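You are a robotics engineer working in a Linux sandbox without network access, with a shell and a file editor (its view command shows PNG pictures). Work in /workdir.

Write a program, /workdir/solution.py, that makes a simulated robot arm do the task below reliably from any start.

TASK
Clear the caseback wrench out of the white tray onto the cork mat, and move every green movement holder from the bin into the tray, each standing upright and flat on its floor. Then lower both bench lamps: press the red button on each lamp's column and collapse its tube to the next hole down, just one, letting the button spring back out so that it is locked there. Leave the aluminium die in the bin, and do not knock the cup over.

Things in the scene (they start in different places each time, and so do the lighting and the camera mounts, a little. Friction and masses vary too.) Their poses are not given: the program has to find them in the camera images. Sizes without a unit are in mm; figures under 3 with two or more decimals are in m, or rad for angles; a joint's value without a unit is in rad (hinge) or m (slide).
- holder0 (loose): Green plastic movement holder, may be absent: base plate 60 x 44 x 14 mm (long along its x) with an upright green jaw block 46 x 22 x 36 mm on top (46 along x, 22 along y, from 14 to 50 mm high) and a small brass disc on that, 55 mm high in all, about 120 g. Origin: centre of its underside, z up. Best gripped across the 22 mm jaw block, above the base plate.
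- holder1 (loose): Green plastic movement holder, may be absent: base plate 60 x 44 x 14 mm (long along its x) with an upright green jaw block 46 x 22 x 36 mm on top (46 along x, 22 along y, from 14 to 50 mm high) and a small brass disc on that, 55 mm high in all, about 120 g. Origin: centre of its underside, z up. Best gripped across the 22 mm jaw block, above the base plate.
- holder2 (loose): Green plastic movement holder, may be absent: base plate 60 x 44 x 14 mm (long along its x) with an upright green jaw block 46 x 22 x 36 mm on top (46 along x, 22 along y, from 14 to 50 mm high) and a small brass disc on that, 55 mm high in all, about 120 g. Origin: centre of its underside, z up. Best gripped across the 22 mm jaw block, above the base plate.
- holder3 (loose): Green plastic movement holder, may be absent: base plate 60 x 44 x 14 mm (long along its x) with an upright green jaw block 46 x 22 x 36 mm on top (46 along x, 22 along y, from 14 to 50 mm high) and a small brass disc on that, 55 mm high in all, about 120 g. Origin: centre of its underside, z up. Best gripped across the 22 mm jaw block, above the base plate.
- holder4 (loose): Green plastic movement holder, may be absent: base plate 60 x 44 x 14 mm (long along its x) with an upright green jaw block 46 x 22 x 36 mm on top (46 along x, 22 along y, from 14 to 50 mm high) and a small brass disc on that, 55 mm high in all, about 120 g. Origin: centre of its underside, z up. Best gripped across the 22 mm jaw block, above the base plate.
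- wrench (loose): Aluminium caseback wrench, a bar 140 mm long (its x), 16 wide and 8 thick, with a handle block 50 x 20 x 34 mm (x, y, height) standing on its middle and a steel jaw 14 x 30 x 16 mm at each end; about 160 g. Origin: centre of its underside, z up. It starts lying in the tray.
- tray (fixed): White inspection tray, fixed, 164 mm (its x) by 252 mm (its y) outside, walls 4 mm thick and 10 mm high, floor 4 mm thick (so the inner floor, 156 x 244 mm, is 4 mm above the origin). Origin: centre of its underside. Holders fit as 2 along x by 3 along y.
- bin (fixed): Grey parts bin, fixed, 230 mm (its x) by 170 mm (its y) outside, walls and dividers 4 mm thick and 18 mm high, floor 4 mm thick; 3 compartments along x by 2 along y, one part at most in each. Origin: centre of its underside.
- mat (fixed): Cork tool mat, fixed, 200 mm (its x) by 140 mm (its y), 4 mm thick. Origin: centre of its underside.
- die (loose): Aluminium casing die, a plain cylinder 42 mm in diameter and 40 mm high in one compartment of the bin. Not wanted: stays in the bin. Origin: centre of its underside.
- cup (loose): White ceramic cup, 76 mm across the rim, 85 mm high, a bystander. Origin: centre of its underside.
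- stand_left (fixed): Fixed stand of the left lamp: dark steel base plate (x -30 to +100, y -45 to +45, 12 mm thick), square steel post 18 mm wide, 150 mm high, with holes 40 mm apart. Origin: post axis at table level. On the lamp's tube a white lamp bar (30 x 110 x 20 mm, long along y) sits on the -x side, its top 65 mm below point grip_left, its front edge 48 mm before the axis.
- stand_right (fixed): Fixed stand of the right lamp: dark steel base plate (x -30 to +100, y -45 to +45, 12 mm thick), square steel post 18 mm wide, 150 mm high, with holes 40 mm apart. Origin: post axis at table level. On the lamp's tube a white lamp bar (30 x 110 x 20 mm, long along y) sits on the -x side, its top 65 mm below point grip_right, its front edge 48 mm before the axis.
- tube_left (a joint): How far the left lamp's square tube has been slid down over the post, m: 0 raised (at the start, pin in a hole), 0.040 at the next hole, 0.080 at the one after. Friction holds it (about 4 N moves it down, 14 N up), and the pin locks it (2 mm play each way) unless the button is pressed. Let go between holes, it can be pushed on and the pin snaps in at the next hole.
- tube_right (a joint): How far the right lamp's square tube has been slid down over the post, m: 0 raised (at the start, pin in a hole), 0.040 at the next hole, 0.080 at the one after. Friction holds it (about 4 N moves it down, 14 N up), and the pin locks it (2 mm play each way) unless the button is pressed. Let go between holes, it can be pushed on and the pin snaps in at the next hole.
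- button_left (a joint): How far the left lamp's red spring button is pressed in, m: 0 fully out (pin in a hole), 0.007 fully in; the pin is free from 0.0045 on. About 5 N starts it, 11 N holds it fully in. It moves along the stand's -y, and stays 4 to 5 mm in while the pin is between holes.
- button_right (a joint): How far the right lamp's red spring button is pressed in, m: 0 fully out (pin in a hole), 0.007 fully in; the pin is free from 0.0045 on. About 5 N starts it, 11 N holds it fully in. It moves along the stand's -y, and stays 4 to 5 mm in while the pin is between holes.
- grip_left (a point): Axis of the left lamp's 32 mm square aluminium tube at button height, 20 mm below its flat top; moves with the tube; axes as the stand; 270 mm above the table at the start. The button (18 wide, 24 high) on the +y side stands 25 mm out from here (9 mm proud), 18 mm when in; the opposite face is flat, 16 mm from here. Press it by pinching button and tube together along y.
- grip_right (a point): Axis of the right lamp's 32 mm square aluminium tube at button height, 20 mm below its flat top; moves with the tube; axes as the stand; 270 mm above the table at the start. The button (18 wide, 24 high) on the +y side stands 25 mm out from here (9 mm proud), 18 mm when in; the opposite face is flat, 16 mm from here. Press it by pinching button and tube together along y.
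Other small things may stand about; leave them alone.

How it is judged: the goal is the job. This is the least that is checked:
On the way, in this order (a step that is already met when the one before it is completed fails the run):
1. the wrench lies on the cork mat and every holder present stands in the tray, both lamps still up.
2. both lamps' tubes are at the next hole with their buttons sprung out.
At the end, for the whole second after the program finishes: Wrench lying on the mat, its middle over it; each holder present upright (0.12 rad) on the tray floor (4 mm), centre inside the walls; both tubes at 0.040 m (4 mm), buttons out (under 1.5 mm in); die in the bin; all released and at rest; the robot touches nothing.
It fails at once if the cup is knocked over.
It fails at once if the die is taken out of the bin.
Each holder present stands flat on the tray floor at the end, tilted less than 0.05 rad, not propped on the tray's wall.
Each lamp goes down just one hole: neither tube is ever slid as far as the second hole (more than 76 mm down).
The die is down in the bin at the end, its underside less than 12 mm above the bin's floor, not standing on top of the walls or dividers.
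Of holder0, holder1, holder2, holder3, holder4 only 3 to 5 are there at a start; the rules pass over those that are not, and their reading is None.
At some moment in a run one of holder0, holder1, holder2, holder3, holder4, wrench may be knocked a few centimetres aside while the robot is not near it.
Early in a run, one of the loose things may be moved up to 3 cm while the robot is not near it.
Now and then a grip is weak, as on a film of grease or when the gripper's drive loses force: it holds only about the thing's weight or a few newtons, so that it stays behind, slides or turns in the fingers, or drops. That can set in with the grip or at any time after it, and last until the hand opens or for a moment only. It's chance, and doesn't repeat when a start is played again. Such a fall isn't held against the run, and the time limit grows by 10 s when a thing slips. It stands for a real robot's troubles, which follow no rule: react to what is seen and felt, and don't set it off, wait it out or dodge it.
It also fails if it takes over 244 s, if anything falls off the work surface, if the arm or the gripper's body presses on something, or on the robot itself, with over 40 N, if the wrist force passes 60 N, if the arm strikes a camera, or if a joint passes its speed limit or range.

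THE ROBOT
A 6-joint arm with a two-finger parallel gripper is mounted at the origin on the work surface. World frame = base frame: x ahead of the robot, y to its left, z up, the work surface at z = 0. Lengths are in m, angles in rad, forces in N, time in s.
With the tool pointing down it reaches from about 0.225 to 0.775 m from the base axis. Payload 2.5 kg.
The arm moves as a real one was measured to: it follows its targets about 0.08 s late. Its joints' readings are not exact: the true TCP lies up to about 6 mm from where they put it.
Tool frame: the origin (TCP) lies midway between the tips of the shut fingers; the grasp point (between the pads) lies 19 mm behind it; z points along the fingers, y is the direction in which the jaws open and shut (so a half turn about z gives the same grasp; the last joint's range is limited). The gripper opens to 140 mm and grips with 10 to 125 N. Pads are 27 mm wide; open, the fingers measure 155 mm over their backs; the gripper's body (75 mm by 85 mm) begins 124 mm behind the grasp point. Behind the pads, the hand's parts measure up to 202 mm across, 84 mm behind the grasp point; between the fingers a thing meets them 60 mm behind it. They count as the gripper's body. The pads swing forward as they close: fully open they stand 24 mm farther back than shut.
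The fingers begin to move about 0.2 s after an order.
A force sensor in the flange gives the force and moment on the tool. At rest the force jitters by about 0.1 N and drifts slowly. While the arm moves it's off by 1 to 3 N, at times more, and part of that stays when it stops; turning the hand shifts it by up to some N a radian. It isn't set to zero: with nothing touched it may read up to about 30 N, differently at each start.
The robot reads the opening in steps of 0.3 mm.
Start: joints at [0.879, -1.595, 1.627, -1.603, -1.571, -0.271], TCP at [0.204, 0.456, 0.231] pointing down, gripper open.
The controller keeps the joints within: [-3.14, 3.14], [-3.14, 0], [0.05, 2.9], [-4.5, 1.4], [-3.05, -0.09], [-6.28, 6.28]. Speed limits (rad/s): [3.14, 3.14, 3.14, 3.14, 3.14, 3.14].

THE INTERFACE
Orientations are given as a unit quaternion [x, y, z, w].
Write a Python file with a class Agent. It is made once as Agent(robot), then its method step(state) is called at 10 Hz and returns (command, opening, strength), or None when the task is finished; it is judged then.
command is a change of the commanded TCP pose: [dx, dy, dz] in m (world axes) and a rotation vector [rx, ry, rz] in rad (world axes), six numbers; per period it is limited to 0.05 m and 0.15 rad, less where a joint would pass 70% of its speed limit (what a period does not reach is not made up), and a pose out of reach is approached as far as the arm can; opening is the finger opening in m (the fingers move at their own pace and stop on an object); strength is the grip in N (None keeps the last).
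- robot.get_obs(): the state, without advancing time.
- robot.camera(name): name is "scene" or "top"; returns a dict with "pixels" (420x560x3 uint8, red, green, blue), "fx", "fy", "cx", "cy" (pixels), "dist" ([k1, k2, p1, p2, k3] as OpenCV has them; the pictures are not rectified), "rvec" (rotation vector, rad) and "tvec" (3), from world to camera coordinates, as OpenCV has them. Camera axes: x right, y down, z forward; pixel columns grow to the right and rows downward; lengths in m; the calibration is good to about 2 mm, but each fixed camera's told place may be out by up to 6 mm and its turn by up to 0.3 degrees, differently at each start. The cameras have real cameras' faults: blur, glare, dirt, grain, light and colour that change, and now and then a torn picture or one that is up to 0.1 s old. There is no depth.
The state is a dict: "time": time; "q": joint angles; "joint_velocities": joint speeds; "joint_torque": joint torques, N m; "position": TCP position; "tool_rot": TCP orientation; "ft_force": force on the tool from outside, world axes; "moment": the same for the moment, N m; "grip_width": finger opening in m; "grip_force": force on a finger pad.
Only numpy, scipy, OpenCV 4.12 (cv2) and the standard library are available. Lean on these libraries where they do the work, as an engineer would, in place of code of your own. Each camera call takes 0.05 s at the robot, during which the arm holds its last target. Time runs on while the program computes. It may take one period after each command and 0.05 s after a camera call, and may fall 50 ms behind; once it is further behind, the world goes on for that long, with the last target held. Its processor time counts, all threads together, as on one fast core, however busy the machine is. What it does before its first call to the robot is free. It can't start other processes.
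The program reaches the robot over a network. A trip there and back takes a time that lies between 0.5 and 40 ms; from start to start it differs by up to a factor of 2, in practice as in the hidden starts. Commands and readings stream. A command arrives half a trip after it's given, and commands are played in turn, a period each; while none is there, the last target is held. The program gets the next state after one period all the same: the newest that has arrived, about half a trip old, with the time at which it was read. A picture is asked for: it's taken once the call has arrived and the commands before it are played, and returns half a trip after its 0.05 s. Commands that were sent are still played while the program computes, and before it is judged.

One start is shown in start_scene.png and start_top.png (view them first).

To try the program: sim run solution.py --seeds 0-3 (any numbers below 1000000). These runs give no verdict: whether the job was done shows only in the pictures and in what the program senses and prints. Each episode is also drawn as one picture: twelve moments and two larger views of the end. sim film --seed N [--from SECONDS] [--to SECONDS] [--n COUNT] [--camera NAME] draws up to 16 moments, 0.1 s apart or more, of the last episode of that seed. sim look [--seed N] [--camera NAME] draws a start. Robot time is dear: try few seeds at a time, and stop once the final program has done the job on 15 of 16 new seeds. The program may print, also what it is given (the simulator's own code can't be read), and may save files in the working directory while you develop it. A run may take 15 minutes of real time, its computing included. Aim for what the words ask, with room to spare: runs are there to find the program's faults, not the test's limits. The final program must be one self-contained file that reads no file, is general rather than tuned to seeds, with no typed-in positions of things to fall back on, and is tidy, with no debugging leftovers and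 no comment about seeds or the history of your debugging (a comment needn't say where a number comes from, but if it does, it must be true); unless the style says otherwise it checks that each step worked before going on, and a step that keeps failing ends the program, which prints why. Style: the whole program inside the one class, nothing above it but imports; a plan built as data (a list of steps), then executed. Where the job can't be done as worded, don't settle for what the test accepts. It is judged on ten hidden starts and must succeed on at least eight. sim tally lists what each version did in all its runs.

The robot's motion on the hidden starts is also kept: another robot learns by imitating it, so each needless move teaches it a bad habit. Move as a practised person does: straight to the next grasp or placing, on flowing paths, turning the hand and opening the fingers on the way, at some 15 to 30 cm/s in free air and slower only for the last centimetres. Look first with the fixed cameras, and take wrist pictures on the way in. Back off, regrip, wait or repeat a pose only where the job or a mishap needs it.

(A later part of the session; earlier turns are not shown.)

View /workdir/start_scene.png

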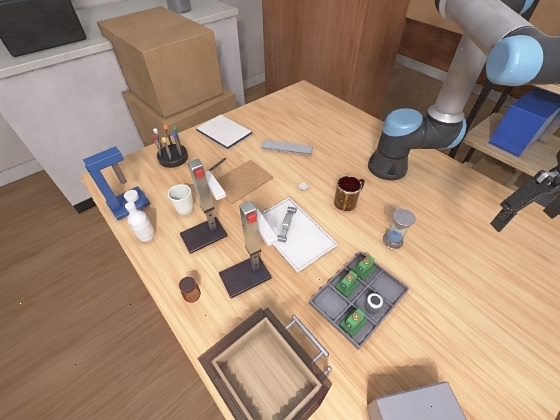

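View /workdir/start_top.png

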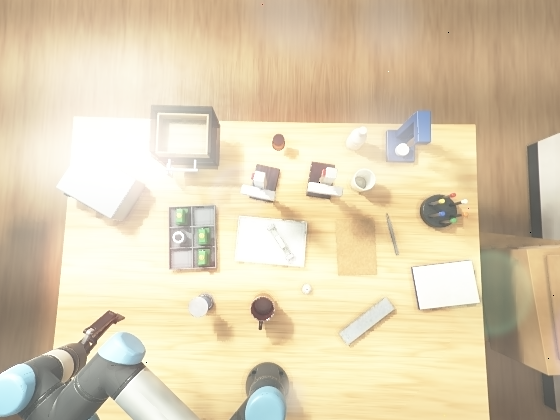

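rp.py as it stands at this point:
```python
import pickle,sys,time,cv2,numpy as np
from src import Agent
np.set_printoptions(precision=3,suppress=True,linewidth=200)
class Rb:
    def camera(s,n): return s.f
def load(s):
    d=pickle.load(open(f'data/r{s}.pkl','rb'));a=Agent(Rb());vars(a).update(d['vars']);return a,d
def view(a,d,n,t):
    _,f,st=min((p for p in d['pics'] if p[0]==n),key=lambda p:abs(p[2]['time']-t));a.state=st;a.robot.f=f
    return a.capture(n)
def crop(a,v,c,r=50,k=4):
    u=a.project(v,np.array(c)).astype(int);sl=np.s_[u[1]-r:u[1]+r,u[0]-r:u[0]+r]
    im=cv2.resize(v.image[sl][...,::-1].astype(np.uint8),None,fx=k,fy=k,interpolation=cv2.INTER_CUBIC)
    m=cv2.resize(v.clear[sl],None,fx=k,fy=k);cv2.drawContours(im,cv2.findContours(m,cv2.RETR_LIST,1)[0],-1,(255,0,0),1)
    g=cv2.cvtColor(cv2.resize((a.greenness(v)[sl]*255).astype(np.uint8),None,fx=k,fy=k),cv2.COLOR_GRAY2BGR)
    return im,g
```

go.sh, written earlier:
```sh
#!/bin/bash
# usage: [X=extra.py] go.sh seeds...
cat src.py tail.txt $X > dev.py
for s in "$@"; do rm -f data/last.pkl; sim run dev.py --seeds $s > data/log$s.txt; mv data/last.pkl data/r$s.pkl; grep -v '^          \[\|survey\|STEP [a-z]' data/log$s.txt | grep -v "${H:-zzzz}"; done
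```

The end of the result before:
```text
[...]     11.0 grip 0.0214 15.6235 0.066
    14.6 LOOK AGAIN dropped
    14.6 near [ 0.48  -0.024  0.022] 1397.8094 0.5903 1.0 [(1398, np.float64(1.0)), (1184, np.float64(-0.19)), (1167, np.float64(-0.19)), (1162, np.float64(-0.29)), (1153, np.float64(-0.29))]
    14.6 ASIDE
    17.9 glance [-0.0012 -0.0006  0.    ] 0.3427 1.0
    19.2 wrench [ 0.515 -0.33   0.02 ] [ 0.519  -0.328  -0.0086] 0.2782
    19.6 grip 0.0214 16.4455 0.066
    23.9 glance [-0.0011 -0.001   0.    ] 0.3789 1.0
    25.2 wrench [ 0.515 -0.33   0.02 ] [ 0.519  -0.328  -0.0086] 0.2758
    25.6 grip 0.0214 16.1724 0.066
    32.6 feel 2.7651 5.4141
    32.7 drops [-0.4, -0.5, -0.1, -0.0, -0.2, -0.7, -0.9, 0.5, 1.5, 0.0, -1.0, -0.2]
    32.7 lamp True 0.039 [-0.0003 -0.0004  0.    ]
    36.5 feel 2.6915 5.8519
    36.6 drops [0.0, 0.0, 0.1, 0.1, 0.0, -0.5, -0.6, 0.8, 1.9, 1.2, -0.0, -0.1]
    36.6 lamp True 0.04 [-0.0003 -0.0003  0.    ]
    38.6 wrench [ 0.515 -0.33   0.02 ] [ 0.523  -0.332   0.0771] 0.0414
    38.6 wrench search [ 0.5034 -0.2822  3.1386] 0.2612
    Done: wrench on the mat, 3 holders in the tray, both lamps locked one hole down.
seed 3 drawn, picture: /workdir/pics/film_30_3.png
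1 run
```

```bash
cd /workdir; cat > x1.py <<'E'

_B=Agent
class Agent(_B):
    n=0
    def make_plan(s): return _B.make_plan(s)[:-3]
    def put(s,tip,turn,radius,**k):
        key=sum(map(s.is_seated,s.holders))
        if radius==0.044 and key in DROPS:
            fr,p,rv=DROPS.pop(key)
            p=s.to_world(getattr(s,fr),p)
            yield from s.follow([s.position+[0,0,.08],np.r_[p[:2],.105],p],Rotation.from_rotvec(rv).as_matrix()@s.turn)
            s.opening=.09
            yield from s.hold(4)
            yield from s.follow([s.position+[0,0,.05],s.position+[0,-.05,.05]],s.hand_down(0))
            return "dropped"
        return (yield from _B.put(s,tip,turn,radius,**k))
E
(cat x1.py; echo "DROPS={0:('bin',(0,-.098,.075),(.35,0,0)),1:('tray',(0,.06,.06),(0,-1.1,0)),2:('bin',(.03,0.008,.06),(0,0,0)),3:('bin',(-.075,-.018,.075),(.4,0,0))}") > xa.py;  H='wrench\|glance' X=xa.py ./go.sh 4 6
```

```text
seed 4: stopped at 19.11 s: the arm or the gripper's body pressed on something with over 40 N (gripper body on tube_left_c1) (19.11 s, 1.55 s of it while the program computed)
  peaks (forces smoothed over 0.04 s; joint_speed as a share of its limit): {'wrist_N': 39.08, 'joint_speed': 0.45}
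  printed:
    5.1 grip 0.0195 15.9932 0.07
    11.2 grip 0.0214 16.394 0.066
    13.4 LOOK AGAIN dropped
    13.4 near [0.484 0.132 0.022] 1601.844 0.5415 1.0625 [(1744, np.float64(-0.19)), (1717, np.float64(-0.29)), (1610, np.float64(-0.29)), (1602, np.float64(1.0)), (1533, np.float64(-0.19))]
    16.0 grip 0.0345 13.3755 0.066
    16.0 LOOK AGAIN missed
    16.0 ASIDE
    17.6 near [0.488 0.124 0.022] 1343.1814 0.3016 2.0 [(2031, np.float64(-0.19)), (2012, np.float64(-0.19)), (1878, np.float64(-0.29)), (1844, np.float64(-0.29)), (1343, np.float64(1.0))]
    17.6 standup 1.76 0.8 0.022 0.048 [0.5008 0.1321 0.0187] [0.492  0.1479 0.0297] [np.float64(-0.6307716434197054), np.float64(-0.5829490212625266)]
seed 4 drawn, picture: /workdir/pics/film_31_4.png
1 run
seed 6: stopped at 21.96 s: the arm or the gripper's body pressed on something with over 40 N (gripper body on tube_left_c1) (21.96 s, 1.4 s of it while the program computed)
  peaks (forces smoothed over 0.04 s; joint_speed as a share of its limit): {'wrist_N': 40.21, 'joint_speed': 0.44}
  printed:
    5.2 grip 0.0192 16.8003 0.07
    5.3 slipped -0.0006 6.9199
    5.6 dropped
    5.7 ASIDE
    7.2 relocate [ 0.508  -0.0689  0.5657] 0.2341
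    10.3 grip 0.0197 14.5178 0.07
    16.6 grip 0.0214 16.4453 0.06
    18.9 LOOK AGAIN dropped
    18.9 near [0.516 0.176 0.022] 1425.2345 0.5461 0.9232 [(1679, np.float64(-0.19)), (1639, np.float64(-0.19)), (1629, np.float64(-0.29)), (1605, np.float64(-0.29)), (1425, np.float64(1.0))]
    18.9 ASIDE
    20.4 near [0.52  0.184 0.022] 1402.6943 0.3071 2.0 [(2831, np.float64(-0.19)), (2830, np.float64(-0.19)), (2242, np.float64(-0.29)), (2072, np.float64(-0.29)), (1403, np.float64(1.0)), (2283, np.float64(-0.24))]
    20.4 near [0.616 0.264 0.022] 3301.7482 0.629 2.0 [(3302, np.float64(1.0)), (2465, np.float64(-0.19)), (2462, np.float64(-0.19)), (2318, np.float64(-0.29)), (1907, np.float64(-0.29)), (3348, np.float64(1.0))]
    20.4 standup 1.76 0.6 0.022 0.066 [0.5355 0.188  0.0166] [0.5321 0.1603 0.0345] [np.float64(-0.6180377129001815), np.float64(-0.5930689842809573)]
seed 6 drawn, picture: /workdir/pics/film_32_6.png
1 run
mv: cannot stat 'data/last.pkl': No such file or directory
mv: cannot stat 'data/last.pkl': No such file or directory
```

View /workdir/pics/film_31_4.png

```bash
cd /workdir; sim film --seed 6 --from 20.3 --to 20.4 --n 1 --camera scene; sim film --seed 4 --from 17.5 --to 17.6 --n 1 --camera scene; ls -t pics | head -3; python3 -c "
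import cv2,glob,os
for f in sorted(glob.glob('pics/*'),key=os.path.getmtime)[-2:]: print(f,cv2.imread(f).shape)"
```

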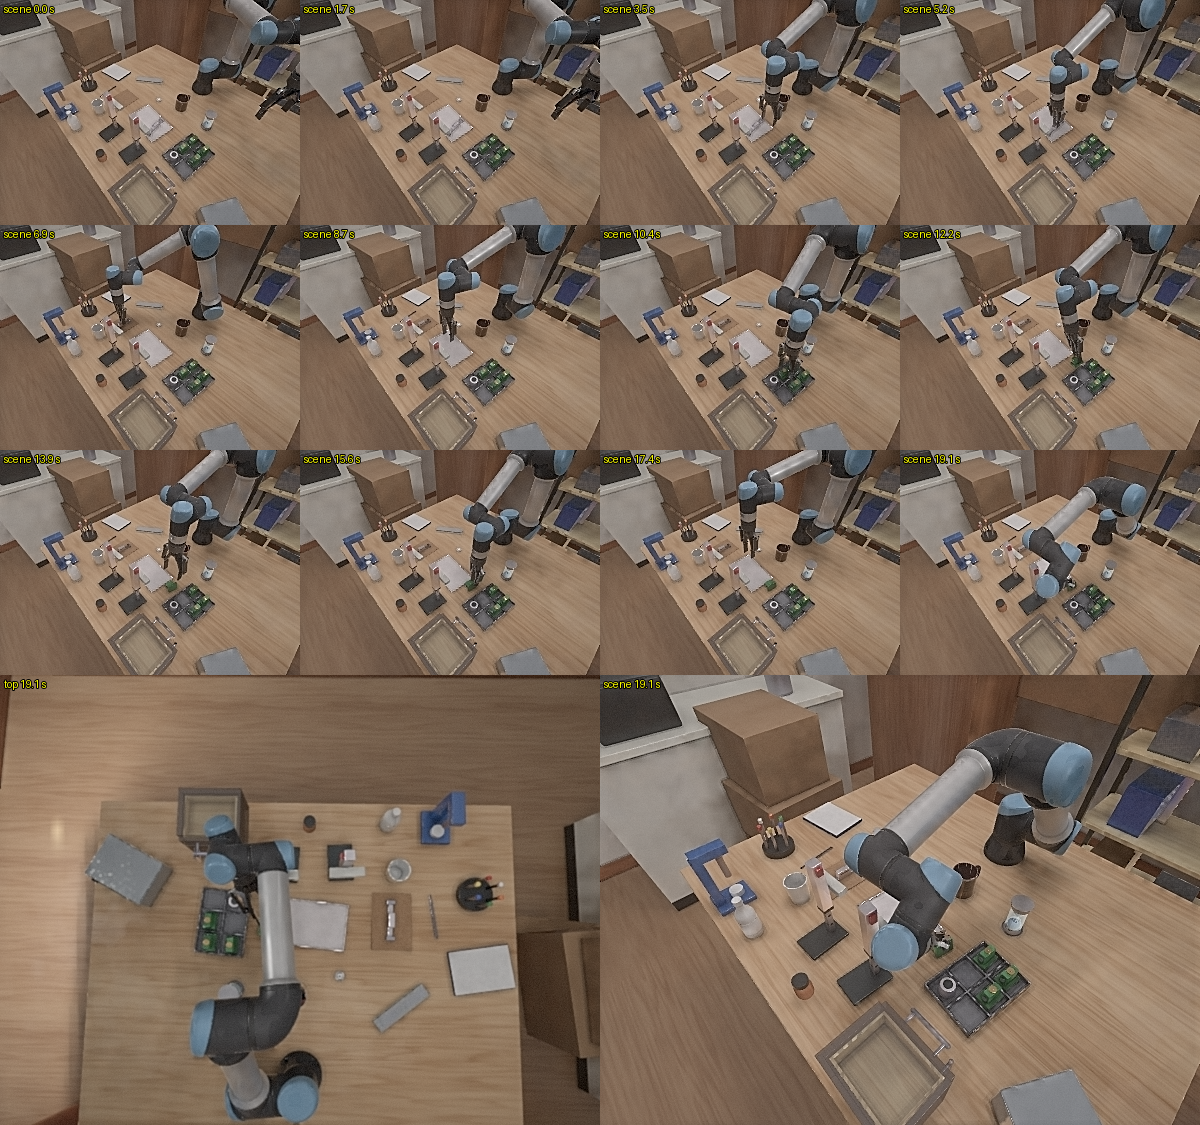

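```text
picture: /workdir/pics/part_0_6.png
picture: /workdir/pics/part_1_4.png
part_1_4.png
part_0_6.png
film_32_6.png
pics/part_0_6.png (450, 1200, 3)
pics/part_1_4.png (450, 1200, 3)
```

```bash
cd /workdir; cat >> x1.py <<'E'
    def stand_up(s,h):
        if STOP: raise RuntimeError('stop')
        return (yield from _B.stand_up(s,h))
STOP=False
E
cat > xb.py <<'E'

_B=Agent
class Agent(_B):
    def make_plan(s): return [(s.clear_wrench,),(s.mess,)]
    def mess(s):
        for fr,p,rv in [('tray',(0,-.06,.06),(0,-1.1,0)),('bin',(0.05,-.098,.075),(.35,0,0)),('tray',(-.03,.03,.075),(1.25,0,0)),('bin',(.03,0.008,.06),(0,0,0)),('bin',(-.075,-.018,.075),(.4,0,0))]:
            h=s.holders.pop()
            yield from s.pick(h.position+[0,0,.022],s.nearer(h.turn@s.DOWN),.06,(0,1))
            p=s.to_world(getattr(s,fr),p)
            yield from s.follow([s.position+[0,0,.08],np.r_[p[:2],.105],p],Rotation.from_rotvec(rv).as_matrix()@s.turn)
            s.opening=.09
            yield from s.hold(4)
            yield from s.follow([s.position-.06*s.turn[:,2],s.position-.06*s.turn[:,2]+[0,0,.06]],s.hand_down(0))
        yield from s.go(np.r_[s.mat[:2],.2],s.hand_down(0))
        s.survey(3)
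E
X=xb.py ./go.sh 8 | tail -8; tail -8 data/log8.txt
cat > t5.py <<'E'
from rp import *
a,d=load(sys.argv[1]);t=float(sys.argv[2]);a.holders=[]
for l in a.lamps:l.drop=0
V=[view(a,d,n,t) for n in a.CAMERAS];t0=time.process_time();H=a.find_holders(V);print(time.process_time()-t0);rows=[]
for h in H: print(h.centre,h.turn[:,2],h.turn[2],h.quality,h.seen)
for v in V:
    u=a.project(v,np.array([.5,.13,.02])).astype(int);x0,y0=u-[95,62];k=5
    sl=np.s_[y0:y0+145,x0:x0+190]
    im=cv2.resize(v.image[sl][...,::-1].astype(np.uint8),None,fx=k,fy=k,interpolation=cv2.INTER_CUBIC)
    g=cv2.cvtColor(cv2.resize((a.greenness(v)[sl]*255).astype(np.uint8),None,fx=k,fy=k),cv2.COLOR_GRAY2BGR)
    for h in H:
        for b in a.project(v,a.holder_boxes(h.position,h.turn)): cv2.polylines(g,[cv2.convexHull((((b-[x0,y0]+.5)*k-.5)*16).astype(np.int32))],True,(0,0,255),1,cv2.LINE_AA,4)
    rows.append(np.hstack([im,g]))
cv2.imwrite('pics/g.png',np.vstack(rows))
E
cp data/r8.pkl data/rmess.pkl; python3 t5.py mess 99 | tail -6
```

View /workdir/pics/g.png

```text
seed 8: stopped at 12.78 s: the arm or the gripper's body pressed on something with over 40 N (12.78 s, 0.97 s of it while the program computed)
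  peaks (forces smoothed over 0.04 s; joint_speed as a share of its limit): {'wrist_N': 17.03, 'joint_speed': 0.62}
  printed:
    3.4 glance 0.1941 0.2203
    5.1 grip 0.0195 15.8225 0.07
    11.2 grip 0.0214 16.5163 0.06
seed 8 drawn, picture: /workdir/pics/film_33_8.png
1 run
          [133. 311.   4.] yaw -0.12 up 1.00 q 0.58 seen 2.0 False 
          [ 49. 234.   4.] yaw -0.08 up 1.00 q 0.57 seen 1.9 False 
          [125. 232.   4.] yaw -0.11 up 1.00 q 0.50 seen 2.0 False 
          [-18. 327.   4.] yaw -0.09 up 1.00 q 0.48 seen 2.0 False
    6.9 STEP mess
    11.2 grip 0.0214 16.5163 0.06
seed 8 drawn, picture: /workdir/pics/film_33_8.png
1 run
mv: cannot stat 'data/last.pkl': No such file or directory
cp: cannot stat 'data/r8.pkl': No such file or directory
Traceback (most recent call last):
  File "/workdir/t5.py", line 2, in <module>
    a,d=load(sys.argv[1]);t=float(sys.argv[2]);a.holders=[]
        ~~~~^^^^^^^^^^^^^
  File "/workdir/rp.py", line 7, in load
    d=pickle.load(open(f'data/r{s}.pkl','rb'));a=Agent(Rb());vars(a).update(d['vars']);return a,d
                  ~~~~^^^^^^^^^^^^^^^^^^^^^^^
FileNotFoundError: [Errno 2] No such file or directory: 'data/rmess.pkl'
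```

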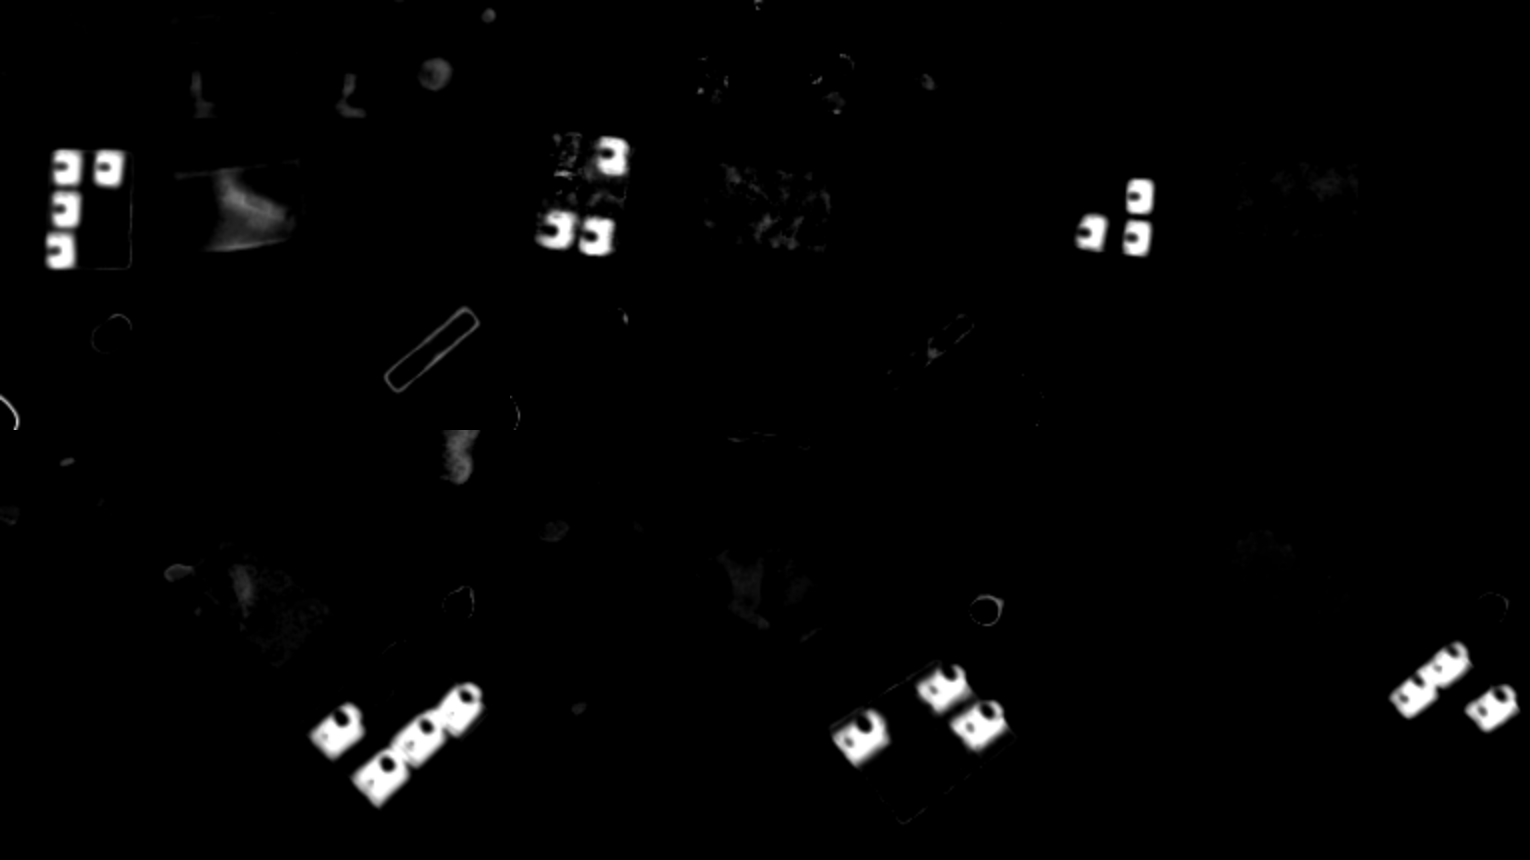

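```bash
cd /workdir; sed -i "s/(0,-.06,.06),(0,-1.1,0))/(-.01,-.06,.06),(Rotation.from_rotvec([1.15,0,0])*Rotation.from_rotvec([0,0,1.57])).as_rotvec())/; s/(1.25,0,0)/(-1.25,0,0)/" xb.py; X=xb.py ./go.sh 8 | head -3; tail -8 data/log8.txt; cp data/r8.pkl data/rmess.pkl; python3 t5.py mess 99
```

View /workdir/pics/g.png

```text
seed 8: ran (40.5 s, 1.01 s of it while the program computed)
  peaks (forces smoothed over 0.04 s; joint_speed as a share of its limit): {'wrist_N': 26.81, 'joint_speed': 0.69}
  printed:
          [-25.  30.   4.] yaw 1.37 up 1.00 q 0.62 seen 2.0 True 
          [-46. 277.  24.] yaw 0.05 up -0.19 q 0.59 seen 2.0 False 
          [-27.  -1.   4.] yaw -1.38 up 1.00 q 0.52 seen 1.0 True 
          [118. 309.  33.] yaw 0.52 up -0.15 q 0.36 seen 2.0 False 
          [ 94. 194.   4.] yaw -0.11 up 1.00 q 0.34 seen 2.0 False
    Done: wrench on the mat, 5 holders in the tray, both lamps locked one hole down.
seed 8 drawn, picture: /workdir/pics/film_34_8.png
1 run
38.3 near [0.464 0.02  0.022] 2716.3574 0.6256 2.0 [(2913, np.float64(-0.29)), (2857, np.float64(-0.29)), (2744, np.float64(-0.19)), (2716, np.float64(1.0)), (2516, np.float64(-0.19)), (2889, np.float64(-0.27))]
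38.3 near [0.44  0.272 0.022] 1625.8503 0.3285 2.0 [(2612, np.float64(-0.19)), (2353, np.float64(-0.19)), (2260, np.float64(-0.29)), (2000, np.float64(-0.29)), (1626, np.float64(1.0))]
38.3 near [0.58  0.196 0.022] 1744.3339 0.3421 2.0 [(1744, np.float64(1.0)), (1639, np.float64(-0.19)), (1621, np.float64(-0.19)), (1117, np.float64(-0.29)), (1092, np.float64(-0.29)), (2193, np.float64(1.0))]
38.3 near [0.612 0.316 0.022] -366.7908 -0.0646 2.0 [(1534, np.float64(-0.19)), (1516, np.float64(-0.19)), (-185, np.float64(-0.29)), (-367, np.float64(1.0)), (-803, np.float64(-0.29)), (1817, np.float64(-0.11)), (1789, np.float64(-0.06)), (160, np.float64(-0.32))]
38.3 near [ 0.472 -0.02   0.022] 1069.6271 0.5177 0.9834 [(1070, np.float64(1.0)), (716, np.float64(-0.19)), (647, np.float64(-0.19)), (585, np.float64(-0.29)), (408, np.float64(-0.29))]
1.046817696
[0.464 0.024 0.026] [0. 0. 1.] [0. 0. 1.] 0.6256005117169507 2.0
[0.447 0.272 0.02 ] [ 0.975  0.119 -0.188] [-0.982  0.    -0.188] 0.5911022289005926 2.0
[0.571 0.195 0.026] [0. 0. 1.] [0. 0. 1.] 0.3420933306182125 2.0
[0.611 0.311 0.031] [ 0.993 -0.025 -0.115] [-0.985 -0.129 -0.115] 0.3600875506670435 2.0
[ 0.464 -0.008  0.026] [0. 0. 1.] [0. 0. 1.] 0.517728497190374 0.9834021413664822
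```

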